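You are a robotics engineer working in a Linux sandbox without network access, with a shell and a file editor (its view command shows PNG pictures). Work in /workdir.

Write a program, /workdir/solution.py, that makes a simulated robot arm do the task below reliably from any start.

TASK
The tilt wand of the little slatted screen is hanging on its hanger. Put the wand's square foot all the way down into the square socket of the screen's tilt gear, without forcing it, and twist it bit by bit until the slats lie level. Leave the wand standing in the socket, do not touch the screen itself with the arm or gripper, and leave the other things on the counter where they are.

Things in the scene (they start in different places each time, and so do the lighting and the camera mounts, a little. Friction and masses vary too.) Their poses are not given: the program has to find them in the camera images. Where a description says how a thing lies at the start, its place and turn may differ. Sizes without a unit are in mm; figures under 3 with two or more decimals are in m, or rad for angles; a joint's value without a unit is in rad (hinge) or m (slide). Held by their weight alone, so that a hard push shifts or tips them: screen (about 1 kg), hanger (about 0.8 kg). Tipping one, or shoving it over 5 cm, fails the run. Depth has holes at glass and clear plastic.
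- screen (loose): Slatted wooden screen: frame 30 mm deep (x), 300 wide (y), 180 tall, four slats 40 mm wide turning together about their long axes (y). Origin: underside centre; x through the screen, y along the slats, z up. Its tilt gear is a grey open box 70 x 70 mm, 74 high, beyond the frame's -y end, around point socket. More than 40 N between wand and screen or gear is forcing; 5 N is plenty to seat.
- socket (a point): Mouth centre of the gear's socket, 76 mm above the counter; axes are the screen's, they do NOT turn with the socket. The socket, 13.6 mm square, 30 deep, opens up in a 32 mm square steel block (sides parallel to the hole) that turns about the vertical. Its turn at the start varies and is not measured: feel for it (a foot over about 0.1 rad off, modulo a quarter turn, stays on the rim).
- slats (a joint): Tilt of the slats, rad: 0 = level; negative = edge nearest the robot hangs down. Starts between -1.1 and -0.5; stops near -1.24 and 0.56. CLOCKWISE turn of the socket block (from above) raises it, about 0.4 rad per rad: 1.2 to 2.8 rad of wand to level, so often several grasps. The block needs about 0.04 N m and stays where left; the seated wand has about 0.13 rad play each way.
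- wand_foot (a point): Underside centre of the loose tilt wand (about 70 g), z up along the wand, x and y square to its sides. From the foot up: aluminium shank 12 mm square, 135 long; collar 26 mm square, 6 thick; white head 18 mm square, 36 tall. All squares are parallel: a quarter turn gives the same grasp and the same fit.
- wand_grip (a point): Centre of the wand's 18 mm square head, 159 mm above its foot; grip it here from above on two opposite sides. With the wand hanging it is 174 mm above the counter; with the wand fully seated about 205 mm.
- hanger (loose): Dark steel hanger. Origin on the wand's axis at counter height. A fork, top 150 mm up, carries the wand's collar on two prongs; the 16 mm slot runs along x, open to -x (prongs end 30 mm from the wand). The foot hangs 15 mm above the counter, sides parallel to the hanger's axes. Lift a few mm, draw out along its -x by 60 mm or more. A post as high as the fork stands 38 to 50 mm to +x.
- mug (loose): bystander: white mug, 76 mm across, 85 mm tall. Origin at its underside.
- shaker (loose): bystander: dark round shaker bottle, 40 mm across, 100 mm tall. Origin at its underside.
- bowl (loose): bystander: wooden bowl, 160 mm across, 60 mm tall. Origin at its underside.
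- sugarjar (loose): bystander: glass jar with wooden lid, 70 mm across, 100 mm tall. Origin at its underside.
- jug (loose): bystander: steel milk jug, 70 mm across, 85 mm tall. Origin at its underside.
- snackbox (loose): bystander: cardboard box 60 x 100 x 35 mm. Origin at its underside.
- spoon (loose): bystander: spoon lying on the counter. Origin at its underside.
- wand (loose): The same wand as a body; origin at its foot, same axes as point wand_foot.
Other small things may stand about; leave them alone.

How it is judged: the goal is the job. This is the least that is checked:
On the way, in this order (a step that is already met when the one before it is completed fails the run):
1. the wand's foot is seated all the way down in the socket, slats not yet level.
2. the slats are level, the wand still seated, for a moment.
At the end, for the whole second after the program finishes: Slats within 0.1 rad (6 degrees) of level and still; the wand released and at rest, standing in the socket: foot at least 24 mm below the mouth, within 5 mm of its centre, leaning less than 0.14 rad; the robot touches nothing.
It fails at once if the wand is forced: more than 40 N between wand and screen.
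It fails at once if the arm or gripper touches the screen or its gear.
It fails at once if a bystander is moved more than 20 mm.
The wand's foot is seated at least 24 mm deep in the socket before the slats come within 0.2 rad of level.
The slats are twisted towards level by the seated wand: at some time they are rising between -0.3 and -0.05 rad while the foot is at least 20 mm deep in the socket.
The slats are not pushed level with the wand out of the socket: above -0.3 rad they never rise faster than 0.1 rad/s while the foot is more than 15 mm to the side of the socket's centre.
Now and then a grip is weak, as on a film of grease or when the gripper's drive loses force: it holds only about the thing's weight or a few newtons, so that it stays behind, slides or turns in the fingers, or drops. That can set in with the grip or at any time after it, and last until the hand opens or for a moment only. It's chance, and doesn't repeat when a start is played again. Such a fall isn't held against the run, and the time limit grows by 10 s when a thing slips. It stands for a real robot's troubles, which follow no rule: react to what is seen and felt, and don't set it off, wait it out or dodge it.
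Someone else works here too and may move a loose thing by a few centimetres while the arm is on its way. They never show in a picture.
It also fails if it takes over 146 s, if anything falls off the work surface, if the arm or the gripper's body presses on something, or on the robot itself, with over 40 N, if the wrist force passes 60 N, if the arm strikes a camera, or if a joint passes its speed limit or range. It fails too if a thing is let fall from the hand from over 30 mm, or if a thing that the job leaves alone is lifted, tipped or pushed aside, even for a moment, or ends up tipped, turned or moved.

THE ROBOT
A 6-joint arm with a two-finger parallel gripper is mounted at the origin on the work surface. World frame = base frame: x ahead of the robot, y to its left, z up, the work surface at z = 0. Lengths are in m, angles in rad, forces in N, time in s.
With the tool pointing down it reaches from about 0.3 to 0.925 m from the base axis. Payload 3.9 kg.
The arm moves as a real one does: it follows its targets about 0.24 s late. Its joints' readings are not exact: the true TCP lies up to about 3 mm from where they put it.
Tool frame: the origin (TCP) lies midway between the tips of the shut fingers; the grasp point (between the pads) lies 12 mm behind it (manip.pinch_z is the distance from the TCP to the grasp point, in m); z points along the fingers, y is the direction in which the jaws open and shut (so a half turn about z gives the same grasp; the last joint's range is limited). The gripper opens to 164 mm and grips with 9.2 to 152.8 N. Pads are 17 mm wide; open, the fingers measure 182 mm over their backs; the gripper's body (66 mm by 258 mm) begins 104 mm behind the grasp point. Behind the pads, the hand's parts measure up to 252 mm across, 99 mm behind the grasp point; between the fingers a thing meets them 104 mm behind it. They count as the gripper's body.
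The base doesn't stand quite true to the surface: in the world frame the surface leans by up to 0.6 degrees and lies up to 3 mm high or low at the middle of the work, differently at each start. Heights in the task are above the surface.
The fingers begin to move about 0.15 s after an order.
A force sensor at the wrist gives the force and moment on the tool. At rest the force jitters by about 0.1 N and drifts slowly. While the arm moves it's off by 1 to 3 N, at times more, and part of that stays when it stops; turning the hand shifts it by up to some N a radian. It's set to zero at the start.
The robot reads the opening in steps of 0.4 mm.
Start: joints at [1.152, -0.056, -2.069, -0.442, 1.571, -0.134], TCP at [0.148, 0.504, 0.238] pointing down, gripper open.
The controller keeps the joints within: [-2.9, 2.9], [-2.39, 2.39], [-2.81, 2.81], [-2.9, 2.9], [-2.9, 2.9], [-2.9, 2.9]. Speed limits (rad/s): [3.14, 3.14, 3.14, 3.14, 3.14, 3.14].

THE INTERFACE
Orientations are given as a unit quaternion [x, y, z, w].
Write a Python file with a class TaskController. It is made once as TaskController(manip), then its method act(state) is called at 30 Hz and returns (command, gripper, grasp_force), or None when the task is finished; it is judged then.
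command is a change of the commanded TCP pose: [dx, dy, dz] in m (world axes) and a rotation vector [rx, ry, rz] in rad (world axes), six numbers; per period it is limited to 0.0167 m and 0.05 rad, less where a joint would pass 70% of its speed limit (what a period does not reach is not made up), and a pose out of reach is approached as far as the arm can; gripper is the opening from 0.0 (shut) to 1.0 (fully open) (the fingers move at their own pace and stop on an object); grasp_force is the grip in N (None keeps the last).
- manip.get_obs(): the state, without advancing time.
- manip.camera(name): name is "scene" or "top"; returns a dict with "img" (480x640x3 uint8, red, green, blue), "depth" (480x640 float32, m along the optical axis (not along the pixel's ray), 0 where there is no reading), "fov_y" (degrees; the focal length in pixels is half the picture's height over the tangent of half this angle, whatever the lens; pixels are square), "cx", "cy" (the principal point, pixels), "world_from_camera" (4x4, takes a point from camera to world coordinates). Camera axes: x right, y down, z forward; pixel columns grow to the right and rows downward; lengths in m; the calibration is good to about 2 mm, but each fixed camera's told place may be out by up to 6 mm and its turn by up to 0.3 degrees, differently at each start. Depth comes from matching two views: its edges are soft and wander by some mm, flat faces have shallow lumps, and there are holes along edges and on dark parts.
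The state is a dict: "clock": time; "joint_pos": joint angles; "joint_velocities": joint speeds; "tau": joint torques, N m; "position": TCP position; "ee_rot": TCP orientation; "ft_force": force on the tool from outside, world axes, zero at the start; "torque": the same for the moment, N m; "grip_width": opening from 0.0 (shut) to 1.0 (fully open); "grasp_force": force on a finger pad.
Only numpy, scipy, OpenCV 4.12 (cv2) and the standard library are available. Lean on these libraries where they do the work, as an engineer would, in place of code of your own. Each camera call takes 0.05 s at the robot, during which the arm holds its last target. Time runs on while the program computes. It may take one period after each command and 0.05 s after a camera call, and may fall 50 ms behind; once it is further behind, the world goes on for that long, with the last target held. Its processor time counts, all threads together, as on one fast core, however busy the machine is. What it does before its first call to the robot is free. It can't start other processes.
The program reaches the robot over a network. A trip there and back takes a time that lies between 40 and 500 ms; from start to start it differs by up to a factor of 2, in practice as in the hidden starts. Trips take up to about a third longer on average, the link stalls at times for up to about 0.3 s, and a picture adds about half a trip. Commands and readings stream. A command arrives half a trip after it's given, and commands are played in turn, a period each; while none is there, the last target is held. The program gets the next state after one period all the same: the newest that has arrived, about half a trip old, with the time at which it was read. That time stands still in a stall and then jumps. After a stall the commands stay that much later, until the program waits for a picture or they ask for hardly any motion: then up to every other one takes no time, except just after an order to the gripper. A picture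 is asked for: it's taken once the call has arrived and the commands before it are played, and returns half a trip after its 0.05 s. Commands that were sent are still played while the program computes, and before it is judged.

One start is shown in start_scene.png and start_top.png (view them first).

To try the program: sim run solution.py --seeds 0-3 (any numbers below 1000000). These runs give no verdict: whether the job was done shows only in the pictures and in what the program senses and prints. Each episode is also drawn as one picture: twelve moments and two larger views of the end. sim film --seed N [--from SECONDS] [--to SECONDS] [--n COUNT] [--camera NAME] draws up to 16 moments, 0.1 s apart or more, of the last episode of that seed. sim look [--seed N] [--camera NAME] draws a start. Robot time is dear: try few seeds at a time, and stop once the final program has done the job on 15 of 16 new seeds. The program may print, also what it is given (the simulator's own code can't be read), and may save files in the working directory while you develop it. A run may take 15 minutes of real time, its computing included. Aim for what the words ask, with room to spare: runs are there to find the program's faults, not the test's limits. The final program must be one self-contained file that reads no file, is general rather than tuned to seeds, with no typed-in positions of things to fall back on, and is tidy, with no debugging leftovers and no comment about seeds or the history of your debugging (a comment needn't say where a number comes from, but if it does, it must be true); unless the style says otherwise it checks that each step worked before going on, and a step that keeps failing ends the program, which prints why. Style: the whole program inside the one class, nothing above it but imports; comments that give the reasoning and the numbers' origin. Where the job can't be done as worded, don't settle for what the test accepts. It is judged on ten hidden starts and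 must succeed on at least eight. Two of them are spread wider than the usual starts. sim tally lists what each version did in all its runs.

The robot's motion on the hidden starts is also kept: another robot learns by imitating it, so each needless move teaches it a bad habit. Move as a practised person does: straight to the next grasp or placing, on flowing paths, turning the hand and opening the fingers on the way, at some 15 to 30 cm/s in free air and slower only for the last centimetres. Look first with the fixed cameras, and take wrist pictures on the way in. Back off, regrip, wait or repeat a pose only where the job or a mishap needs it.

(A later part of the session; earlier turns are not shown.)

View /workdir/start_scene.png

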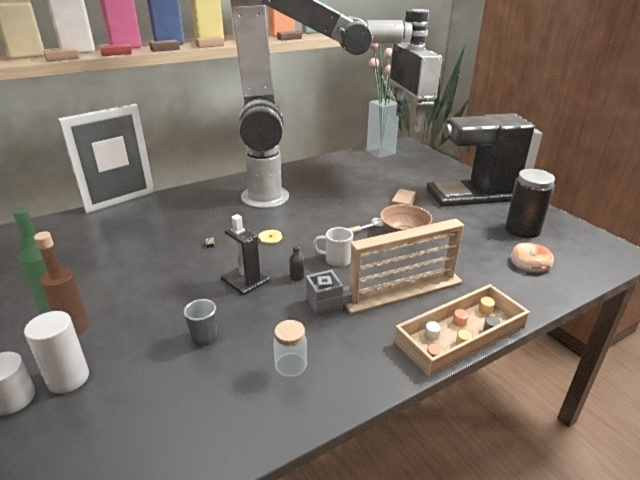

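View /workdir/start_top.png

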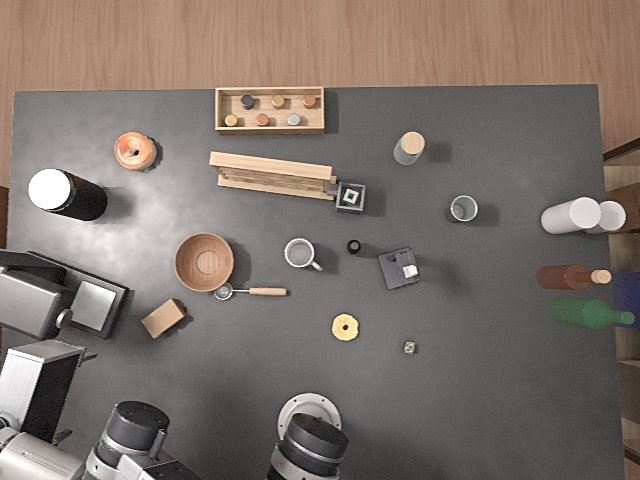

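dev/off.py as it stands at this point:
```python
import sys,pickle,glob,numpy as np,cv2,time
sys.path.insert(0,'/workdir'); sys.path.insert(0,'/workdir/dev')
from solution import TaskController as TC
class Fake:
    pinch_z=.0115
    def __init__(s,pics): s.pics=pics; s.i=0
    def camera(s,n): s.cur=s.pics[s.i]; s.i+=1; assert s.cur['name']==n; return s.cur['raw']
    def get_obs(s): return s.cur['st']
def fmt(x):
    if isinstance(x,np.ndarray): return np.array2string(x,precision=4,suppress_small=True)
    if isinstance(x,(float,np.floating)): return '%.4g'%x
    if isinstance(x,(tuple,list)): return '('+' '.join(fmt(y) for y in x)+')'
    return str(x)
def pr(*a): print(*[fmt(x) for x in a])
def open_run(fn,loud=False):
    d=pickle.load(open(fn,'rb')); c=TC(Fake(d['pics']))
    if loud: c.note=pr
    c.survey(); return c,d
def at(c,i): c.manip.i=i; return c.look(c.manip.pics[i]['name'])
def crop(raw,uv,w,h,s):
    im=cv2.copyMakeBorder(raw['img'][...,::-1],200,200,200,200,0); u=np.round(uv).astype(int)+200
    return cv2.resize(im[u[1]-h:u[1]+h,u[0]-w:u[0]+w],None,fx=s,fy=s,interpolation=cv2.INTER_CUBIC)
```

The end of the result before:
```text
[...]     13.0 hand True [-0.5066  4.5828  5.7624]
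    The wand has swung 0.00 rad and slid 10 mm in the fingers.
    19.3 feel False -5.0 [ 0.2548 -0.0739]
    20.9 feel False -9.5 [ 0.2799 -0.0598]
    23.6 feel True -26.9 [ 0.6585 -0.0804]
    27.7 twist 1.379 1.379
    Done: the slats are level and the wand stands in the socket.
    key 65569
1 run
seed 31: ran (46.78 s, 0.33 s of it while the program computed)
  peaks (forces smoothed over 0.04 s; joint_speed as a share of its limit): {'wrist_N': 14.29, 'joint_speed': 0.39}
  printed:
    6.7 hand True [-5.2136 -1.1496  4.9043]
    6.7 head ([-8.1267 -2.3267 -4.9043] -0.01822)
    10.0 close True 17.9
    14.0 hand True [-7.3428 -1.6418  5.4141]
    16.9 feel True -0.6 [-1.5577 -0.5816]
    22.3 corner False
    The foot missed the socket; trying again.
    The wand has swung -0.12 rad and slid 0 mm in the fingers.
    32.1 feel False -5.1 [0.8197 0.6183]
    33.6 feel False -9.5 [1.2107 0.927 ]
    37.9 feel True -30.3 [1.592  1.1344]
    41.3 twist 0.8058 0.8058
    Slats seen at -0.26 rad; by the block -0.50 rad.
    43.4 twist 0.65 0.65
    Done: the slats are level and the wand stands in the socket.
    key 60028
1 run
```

```bash
cd /workdir && sim film --seed 29 --from 9 --to 21 --n 16 --camera scene; ls -t pics | head -5
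```

```text
picture: /workdir/pics/part_3_29.png
part_3_29.png
film_44_31.png
film_43_30.png
film_42_29.png
part_2_28.png
```

View /workdir/pics/part_3_29.png

View /workdir/pics/film_44_31.png

View /workdir/pics/film_43_30.png

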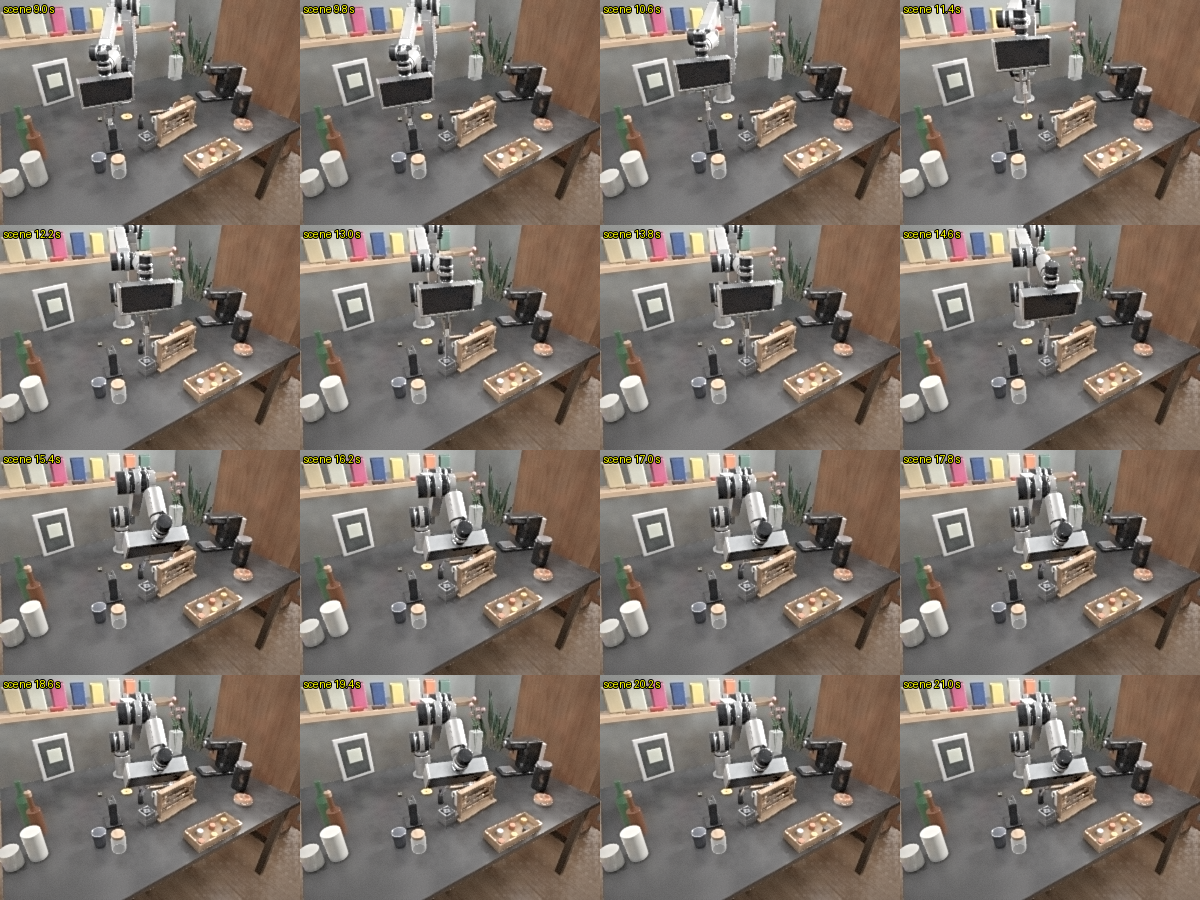

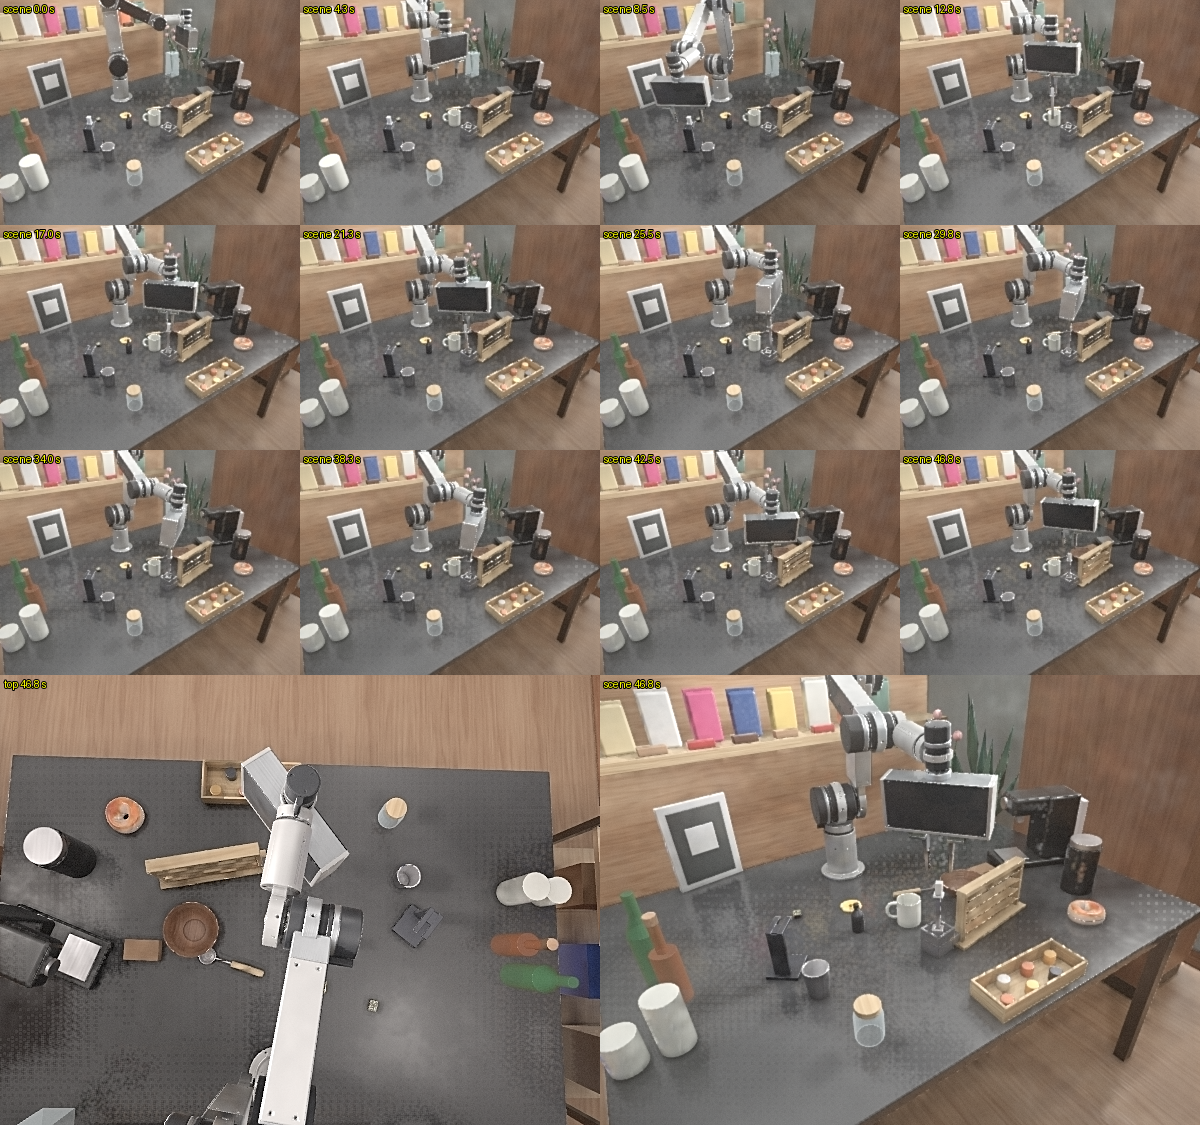

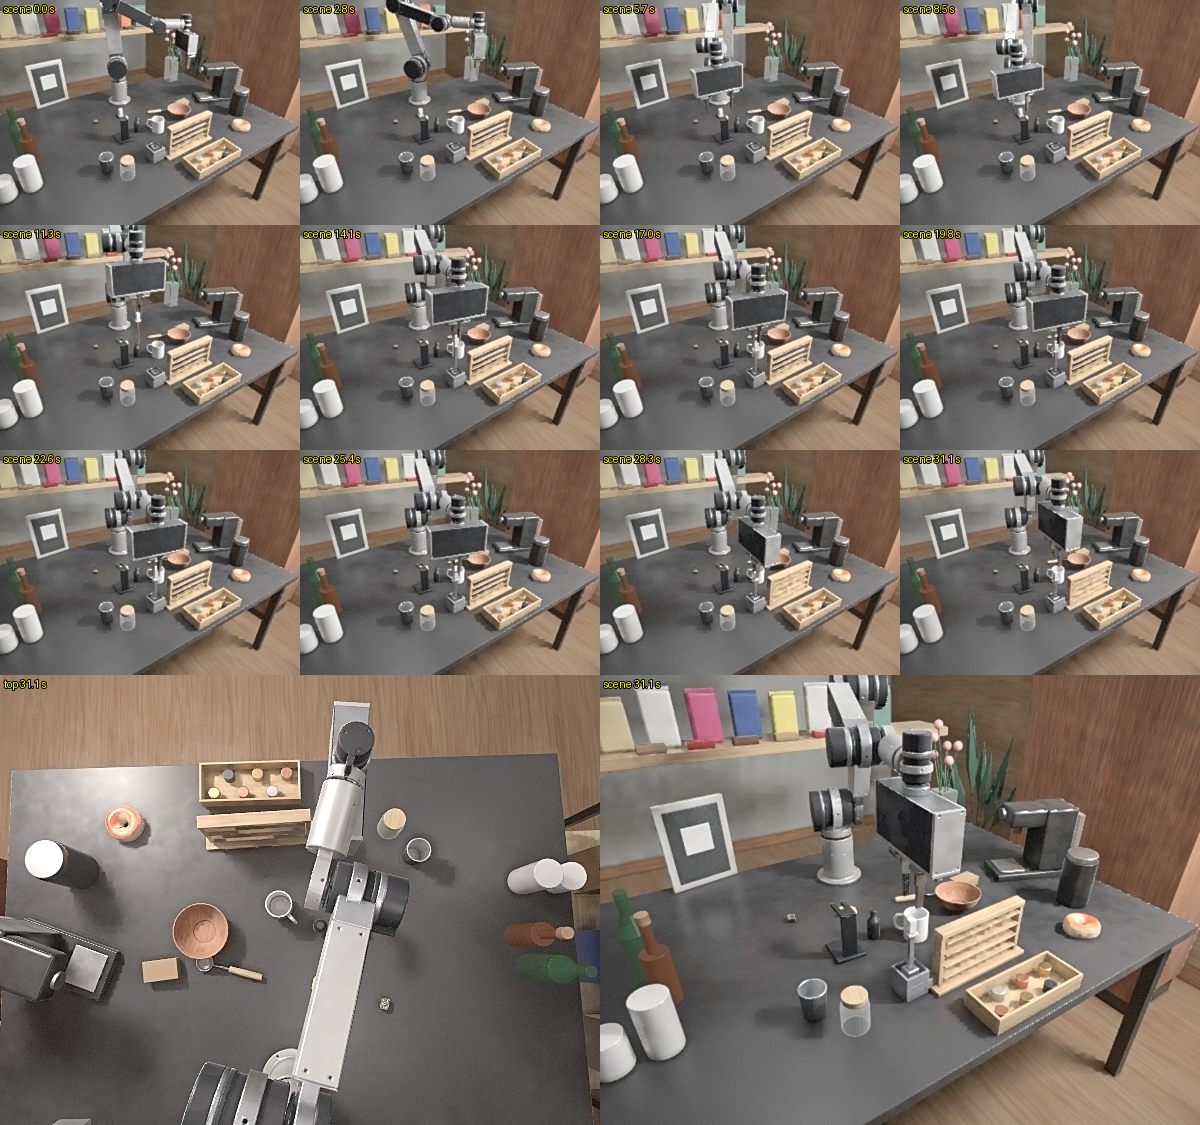

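```bash
cd /workdir && cat dev/a19.py | head -60; cat dev/plot.py | head -30; cat > dev/a20.py <<'E'
from off import *; from plot import plot
rows=[];pan=[]
for key in sys.argv[1:]:
    c,d=open_run(glob.glob('data/*%s.pkl'%key)[0])
    pr(key,'gear',c.gear.mouth,c.gear.yaw,c.gear.turn,'sq',c.to_square(1.1))
    ims=[];ms=[]
    for i,p in enumerate(d['pics']):
        if p['name']!='scene': continue
        v=at(c,i); m=c.slat_misfit(v); ms.append(m)
        eye=c.slat_strips(v)[2]
        pr(i,p['tag'],c.TILTS[m.argmin()],'edge',-np.arctan2(eye[2]-c.SLATS.mean(),eye[0]))
        o=c.gear.mouth-c.rz(c.gear.yaw)@c.SOCKET_AT
        ims.append(crop(p['raw'],c.project(v,o+[0,-.05,.0]),75,60,3))
    rows.append(np.hstack([ims[0]]+ims[-2:]))
    pan.append((key,c.TILTS,np.array(ms).T))
cv2.imwrite('pics/a.png',np.vstack(rows)); plot(pan,'pics/b.png')
E
python3 dev/a20.py 60028 65569 63810
```

```text
from off import *
for fn in sorted(glob.glob('data/r_*'))+sorted(glob.glob('data/inj_*'))+['data/x2_51972.pkl','data/x2_7294.pkl']:
    c,d=open_run(fn); V=d['pics'][3]['vars']; out=[]
    v=at(c,2); h=c.find_head(v,*c.hanger)
    v=at(c,3); c.sight_hand(v); c.held=V['held']+[0,0,.002]; c.yaw=V['yaw']; tcp,R=c.hand(); t=time.time()
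    a,sw=c.sight_shank(v,c.foot()+c.shift,R); sl=c.sight_collar(v,tcp+c.shift+a,R,R); t=time.time()-t; out+=[h is not None,np.linalg.norm(a)*1e3,sw,sl,'| fake slide']
    H=c.held.copy()
    for s in(.004,.006,.01,.02): c.held=H+[0,0,s]; out.append(c.sight_collar(v,tcp+c.shift+a,R,R))
    out.append('| fake swing f=%.2f'%c.facing(tcp,c.yaw))
    for s in(.04,-.08,.2):
        p=np.array([0,0,.015]); c.held=p+c.ry(-s)@(H-p); c.pitch=s; out.append(round(c.sight_shank(v,c.foot()+c.shift,R)[1],3))
    c.held=H; c.pitch=0
    out.append('| gear')
    for i in range(4,min(len(d['pics']),7)):
        v=at(c,i); c.yaw=d['pics'][i]['vars']['yaw']; m=c.gear.mouth.copy(); ok=c.track_gear(v); out.append('%d:%.1f'%(ok,np.linalg.norm(c.gear.mouth-m)*1e3))
    pr(fn[5:-4].ljust(10),*out)
print(t)
import numpy as np, cv2
def plot(panels,fn,W=1500,H=220):
    ims=[]; cols=[(0,0,220),(0,160,0),(220,0,0),(0,160,200),(160,0,160),(0,0,0)]
    for title,t,Y in panels:
        im=np.full((H,W,3),255,np.uint8); Y=np.array(Y,float).reshape(len(t),-1); t=np.array(t); lo,hi=Y.min(),Y.max()+1e-9
        X=60+(t-t[0])/(t[-1]-t[0])*(W-70)
        for v in np.linspace(lo,hi,5):
            y=int(H-20-(v-lo)/(hi-lo)*(H-40)); cv2.line(im,(60,y),(W,y),(220,)*3); cv2.putText(im,'%.3g'%v,(0,y+4),0,.4,(0,0,0))
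        stp=max(1,int((t[-1]-t[0])/25))
        for v in np.arange(np.ceil(t[0]),t[-1],stp):
            x=int(60+(v-t[0])/(t[-1]-t[0])*(W-70)); cv2.line(im,(x,15),(x,H-18),(220,)*3); cv2.putText(im,'%d'%v,(x-6,H-4),0,.4,(0,0,0))
        for k in range(Y.shape[1]): cv2.polylines(im,[np.c_[X,H-20-(Y[:,k]-lo)/(hi-lo)*(H-40)].astype(np.int32)],False,cols[k],1,cv2.LINE_AA)
        cv2.putText(im,title,(70,12),0,.5,(0,0,0)); ims.append(im)
    cv2.imwrite(fn,np.vstack(ims))
60028 gear [ 0.6063 -0.0049  0.076 ] 0.1827 0.6763 sq 2.064
1 job/survey/picture -0.54 edge -0.8335
2 job/fetch/rest_and_look/look/picture -0.54 edge -0.8335
3 job/seat/rest_and_look/look/picture -0.56 edge -0.8335
4 job/seat/rest_and_look/look/picture -0.56 edge -0.8335
5 job/seat/rest_and_look/look/picture -0.56 edge -0.8335
6 job/level/twist/twist/rest_and_look/look/picture -0.48 edge -0.8335
7 job/level/twist/twist/rest_and_look/look/picture -0.38 edge -0.8335
65569 gear [ 0.6926 -0.1319  0.076 ] 0.04121 1.42 sq 1.379
1 job/survey/picture -0.52 edge -0.8211
2 job/fetch/rest_and_look/look/picture -0.5 edge -0.8211
3 job/seat/rest_and_look/look/picture -0.52 edge -0.8211
4 job/seat/rest_and_look/look/picture -0.5 edge -0.8211
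5 job/level/twist/twist/rest_and_look/look/picture -1.12 edge -0.8211
63810 gear [ 0.5814 -0.1529  0.076 ] 0.05959 0.9229 sq 2.434
1 job/survey/picture -0.5 edge -0.7334
2 job/fetch/rest_and_look/look/picture -0.98 edge -0.7334
3 job/seat/rest_and_look/look/picture -0.96 edge -0.7334
4 job/seat/rest_and_look/look/picture -0.96 edge -0.7334
5 job/level/twist/twist/rest_and_look/look/picture -0.38 edge -0.7334
6 job/level/twist/twist/rest_and_look/look/picture -0.32 edge -0.7334
Traceback (most recent call last):
  File "/workdir/dev/a20.py", line 16, in <module>
    cv2.imwrite('pics/a.png',np.vstack(rows)); plot(pan,'pics/b.png')
                                               ~~~~^^^^^^^^^^^^^^^^^^
  File "/workdir/dev/plot.py", line 12, in plot
    for k in range(Y.shape[1]): cv2.polylines(im,[np.c_[X,H-20-(Y[:,k]-lo)/(hi-lo)*(H-40)].astype(np.int32)],False,cols[k],1,cv2.LINE_AA)
                                                                                                                   ~~~~^^^
IndexError: list index out of range
```

```bash
cd /workdir && sed -i 's/cols\[k\]/cols[k%6]/' dev/plot.py && sed -i 's/np.array(ms).T/np.array(ms[-3:]).T/' dev/a20.py && python3 dev/a20.py 60028 65569 63810 >/dev/null
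```

View /workdir/pics/a.png

View /workdir/pics/b.png

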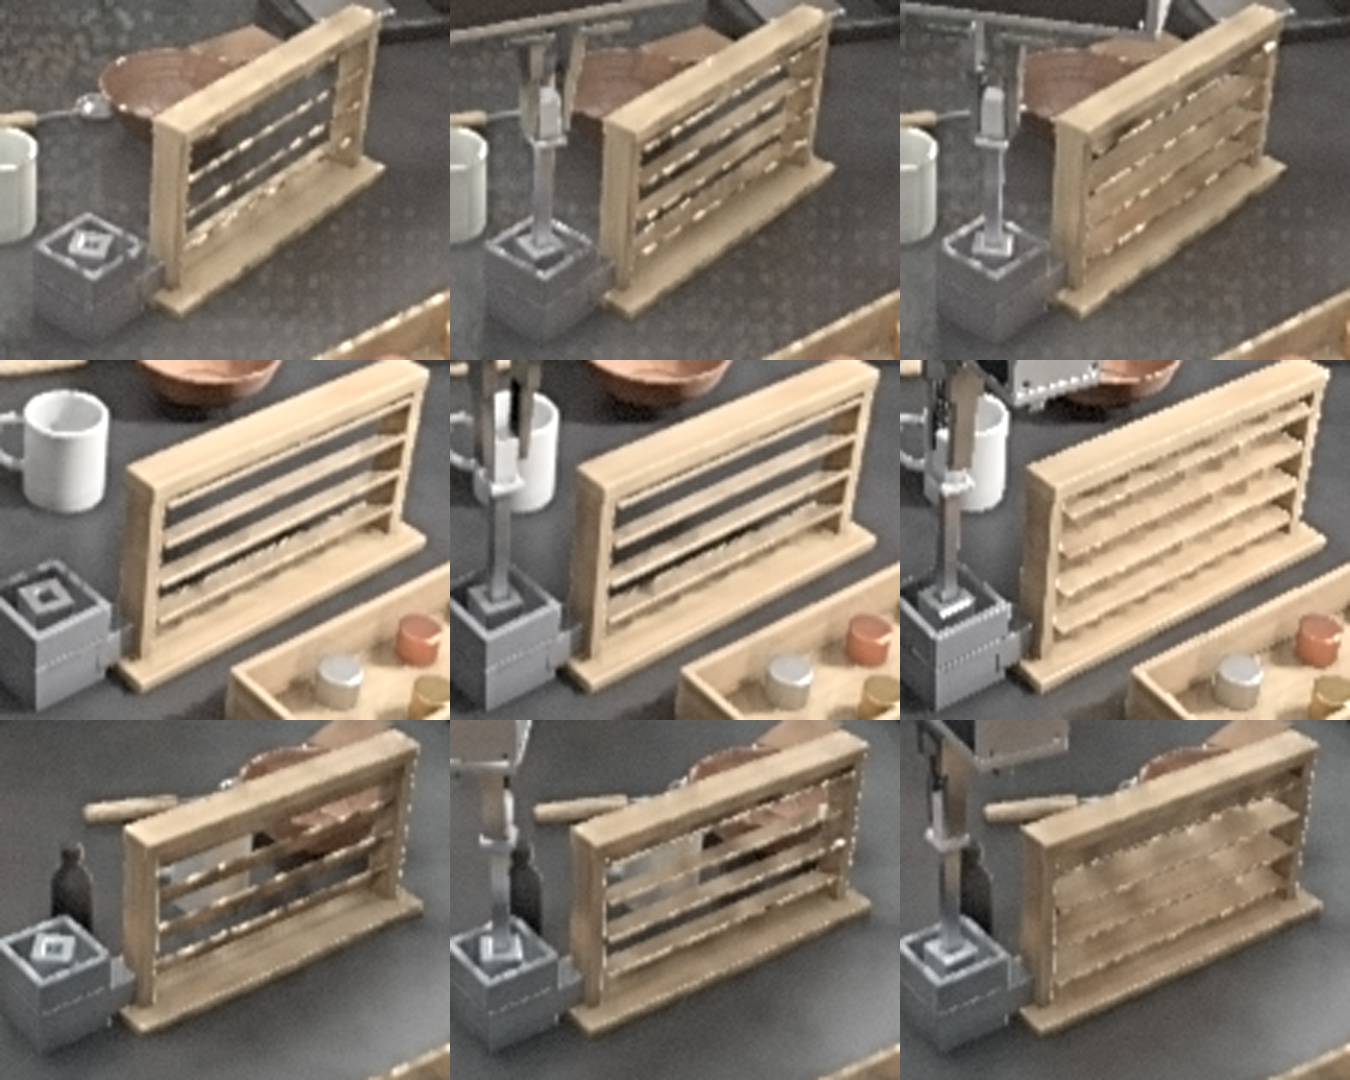

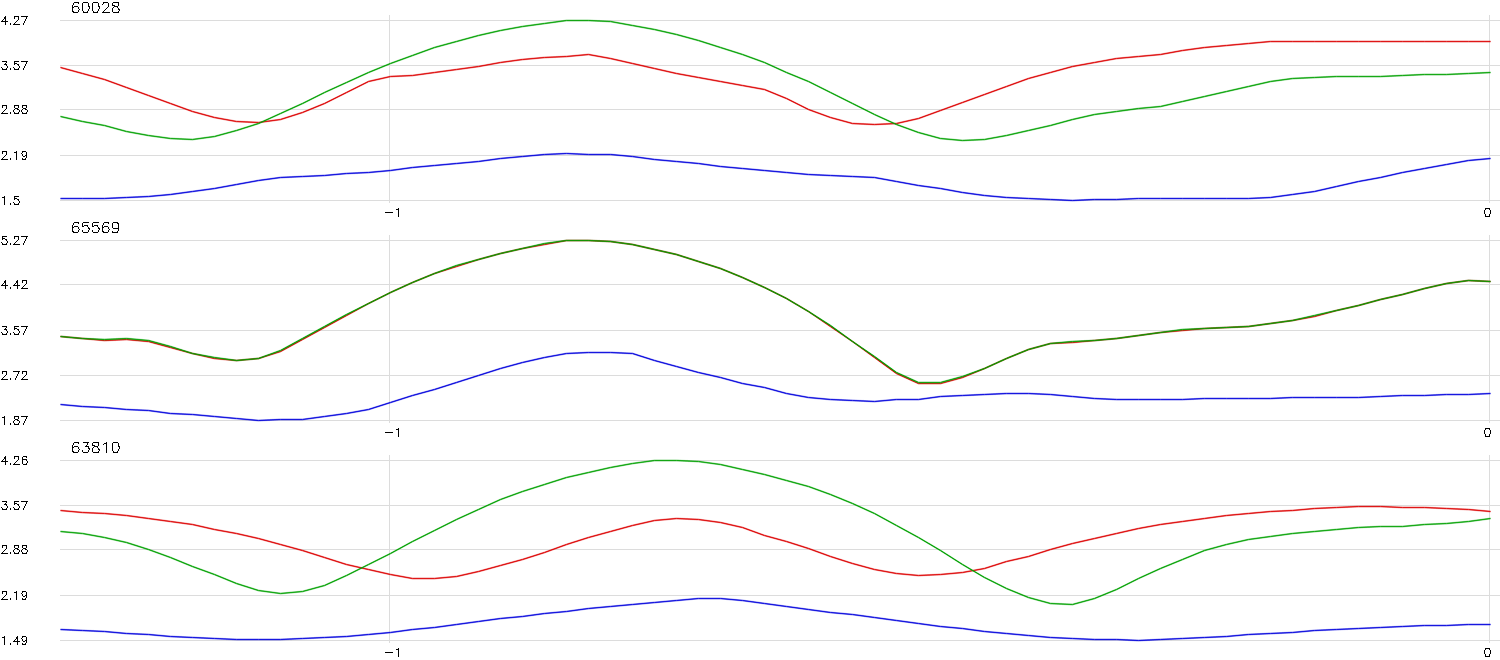

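```bash
cd /workdir && cat > dev/a21.py <<'E'
from off import *; from plot import plot
import os
pan=[];ims=[]
for fn in sorted(glob.glob('data/*.pkl'),key=os.path.getmtime):
    try: c,d=open_run(fn)
    except Exception as e: continue
    v=at(c,1); m=c.slat_misfit(v); st,zs,eye=c.slat_strips(v)
    e=-np.arctan2(eye[2]-c.SLATS.mean(),eye[0]); s=c.to_square(1.1)
    k=c.TILTS>e
    pr(fn[5:-4].ljust(12),'block %.2f edge %.2f  rel %.2f'%(-.4*s,e,-.4*s-e),'seen %.2f %.2f'%(c.TILTS[~k][m[~k].argmin()],c.TILTS[k][m[k].argmin()]),'excess %.2f'%(np.interp(-.4*s,c.TILTS,m)-m.min()))
    if abs(-.4*s-e)<.07:
        pan.append((fn,zs*1e3,st.mean(0)))
plot(pan[:6],'pics/b.png')
E
python3 dev/a21.py
```

View /workdir/pics/b.png

```text
o_51972      block -0.76 edge -0.70  rel -0.06 seen -0.86 -0.54 excess 0.28
o_97484      block -0.92 edge -0.73  rel -0.19 seen -0.98 -0.50 excess 0.26
o_c0         block -0.84 edge -0.76  rel -0.08 seen -0.94 -0.60 excess 0.25
o_c1         block -0.84 edge -0.69  rel -0.15 seen -0.94 -0.46 excess 0.44
o_c2         block -0.56 edge -0.80  rel 0.24 seen -1.06 -0.56 excess 0.00
o_c3         block -0.87 edge -0.72  rel -0.15 seen -0.92 -0.54 excess 0.20
o_616        block -0.84 edge -0.69  rel -0.15 seen -0.92 -0.46 excess 0.33
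o_594        block -0.84 edge -0.70  rel -0.14 seen -0.88 -0.52 excess 0.11
x2_7294      block -0.59 edge -0.68  rel 0.08 seen -0.80 -0.56 excess 0.02
f_51972      block -0.76 edge -0.70  rel -0.06 seen -0.86 -0.54 excess 0.28
x2_97484     block -0.92 edge -0.73  rel -0.19 seen -0.98 -0.50 excess 0.26
x2_80091     block -0.46 edge -0.77  rel 0.30 seen -1.04 0.00 excess 0.34
x2_51972     block -0.76 edge -0.70  rel -0.06 seen -0.86 -0.54 excess 0.28
x2_6675      block -0.75 edge -0.67  rel -0.08 seen -0.86 -0.48 excess 0.23
r_6675       block -0.75 edge -0.67  rel -0.08 seen -0.86 -0.48 excess 0.23
r_80091      block -0.46 edge -0.77  rel 0.30 seen -1.04 0.00 excess 0.34
r_97484      block -0.92 edge -0.73  rel -0.19 seen -0.98 -0.50 excess 0.26
r_63052      block -0.57 edge -0.75  rel 0.17 seen -1.00 -0.52 excess 0.41
r_72321      block -1.04 edge -0.63  rel -0.41 seen -1.12 -0.14 excess 0.15
r_86359      block -0.71 edge -0.80  rel 0.09 seen -1.00 -0.58 excess 0.48
r_2856       block -1.05 edge -0.74  rel -0.31 seen -1.02 -0.46 excess 0.02
inj_66218    block -0.77 edge -0.63  rel -0.13 seen -0.80 -0.48 excess 0.05
inj_71078    block -0.55 edge -0.70  rel 0.14 seen -0.86 -0.50 excess 0.10
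inj_73967    block -0.89 edge -0.82  rel -0.07 seen -1.00 -0.66 excess 0.51
inj_96295    block -1.05 edge -0.71  rel -0.34 seen -1.02 -0.42 excess 0.12
r_87415      block -0.76 edge -0.72  rel -0.04 seen -1.06 -0.36 excess 0.64
r_85832      block -0.92 edge -0.71  rel -0.21 seen -0.96 -0.48 excess 0.06
r_70686      block -0.82 edge -0.81  rel -0.01 seen -1.08 -0.54 excess 0.65
r_4243       block -0.87 edge -0.72  rel -0.15 seen -0.96 -0.48 excess 0.27
r_75162      block -0.54 edge -0.66  rel 0.12 seen -0.86 -0.46 excess 0.04
r_99741      block -0.52 edge -0.81  rel 0.29 seen -1.16 -0.46 excess 0.18
r_78488      block -0.56 edge -0.71  rel 0.15 seen -0.92 -0.50 excess 0.41
r_63810      block -0.97 edge -0.73  rel -0.24 seen -0.98 -0.50 excess 0.01
r_79306      block -1.06 edge -0.66  rel -0.40 seen -1.02 -0.30 excess 0.05
r_85754      block -0.58 edge -0.82  rel 0.24 seen -1.10 -0.56 excess 0.01
slid_65569   block -0.55 edge -0.82  rel 0.27 seen -1.14 -0.52 excess 0.34
swung_60028  block -0.83 edge -0.83  rel 0.01 seen -1.14 -0.54 excess 1.26
```

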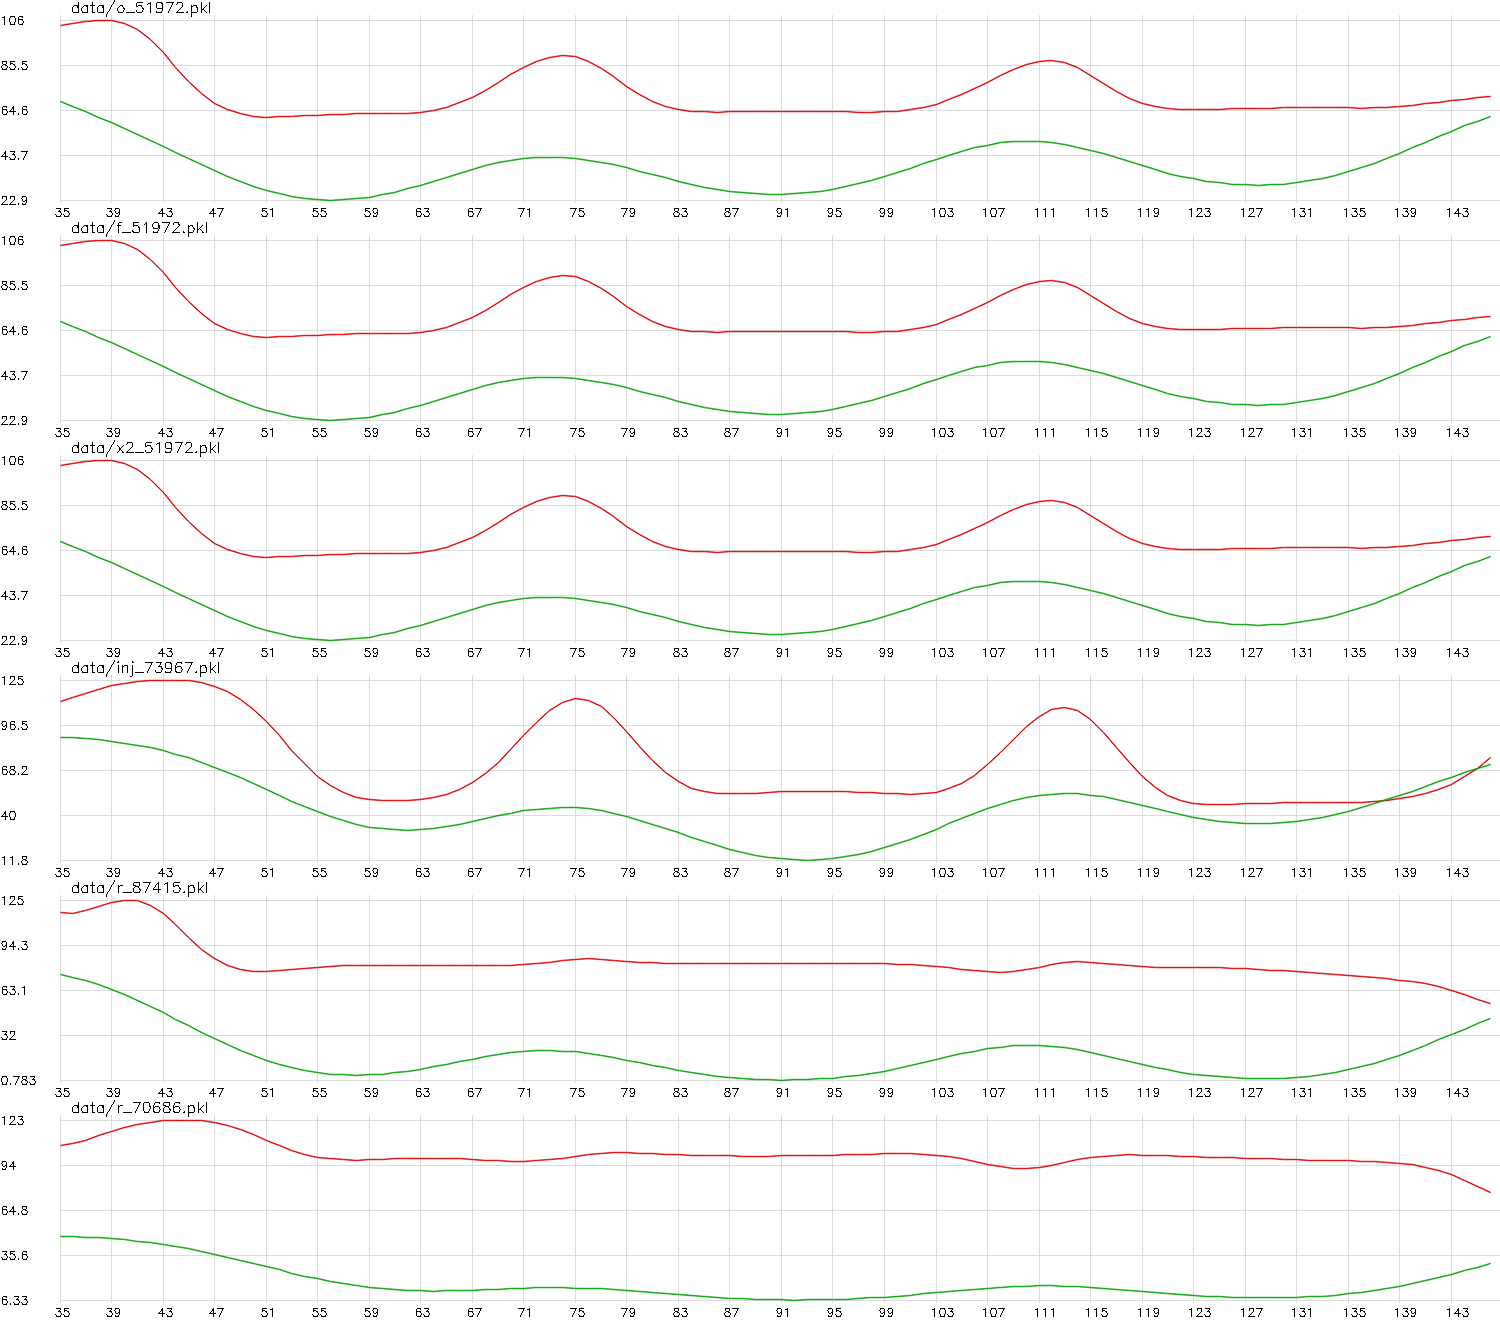

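```bash
cd /workdir && cat > dev/a22.py <<'E'
from off import *
import os
from scipy.special import ndtr
D=[]
for fn in sorted(glob.glob('data/*.pkl'),key=os.path.getmtime):
    if '79306' in fn or 'x2_' in fn and '7294' not in fn or 'o_51972' in fn or 'o_97484' in fn: continue
    try: c,d=open_run(fn)
    except Exception as e: continue
    s=c.to_square(1.1); t0=c.gear.turn
    if '80091' in fn: print(fn,s,[ (p['tag'],p['vars'].get('yaw')) for p in d['pics']])
    items=[]
    for i,p in enumerate(d['pics']):
        if p['name']!='scene' or (i>1 and 'level' not in p['tag']): continue
        items.append((i,p['tag'],p['vars'].get('yaw'),c.slat_strips(at(c,i))))
    # accumulated clockwise turn from the log, while gripping
    turned={}
    L=d.get('log',[])
    if L and isinstance(L[0],tuple) and isinstance(L[0][0],str):
        for i,tag,yaw,_ in items:
            if i<=1: continue
            tc=d['pics'][i]['st']['clock']; tot=0; first=None
            for a,b in zip(L[:-1],L[1:]):
                if b[3]['clock']>tc: break
                if 'twist' in b[0] and 'regrip' not in b[0]:
                    if first is None: first=a[2]
                    tot+=a[2]-b[2]
            if first is not None:
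                # the block trails the hand by the play
                y=yaw; blk=y+c.PLAY; approx=tot-c.PLAY*(1+sum(1 for a,b in zip(L[:-1],L[1:]) if b[3]['clock']<tc and 'regrip' in b[0] and 'regrip' not in a[0])*0)
                turned[i]=approx+c.wrap((t0-blk)-approx,c.QUARTER)
    for i,tag,yaw,S in items:
        if i<=1 or i in turned: D.append((fn[5:-4],i,s,turned.get(i,0),S))
pickle.dump(D,open('dev/slats.pk','wb'))
for x in D: pr(x[0],x[1],x[2],x[3],-.4*(x[2]-x[3]))
E
python3 dev/a22.py
```

```text
Traceback (most recent call last):
  File "/workdir/dev/a22.py", line 14, in <module>
    items.append((i,p['tag'],p['vars'].get('yaw'),c.slat_strips(at(c,i))))
                    ~^^^^^^^
KeyError: 'tag'
```

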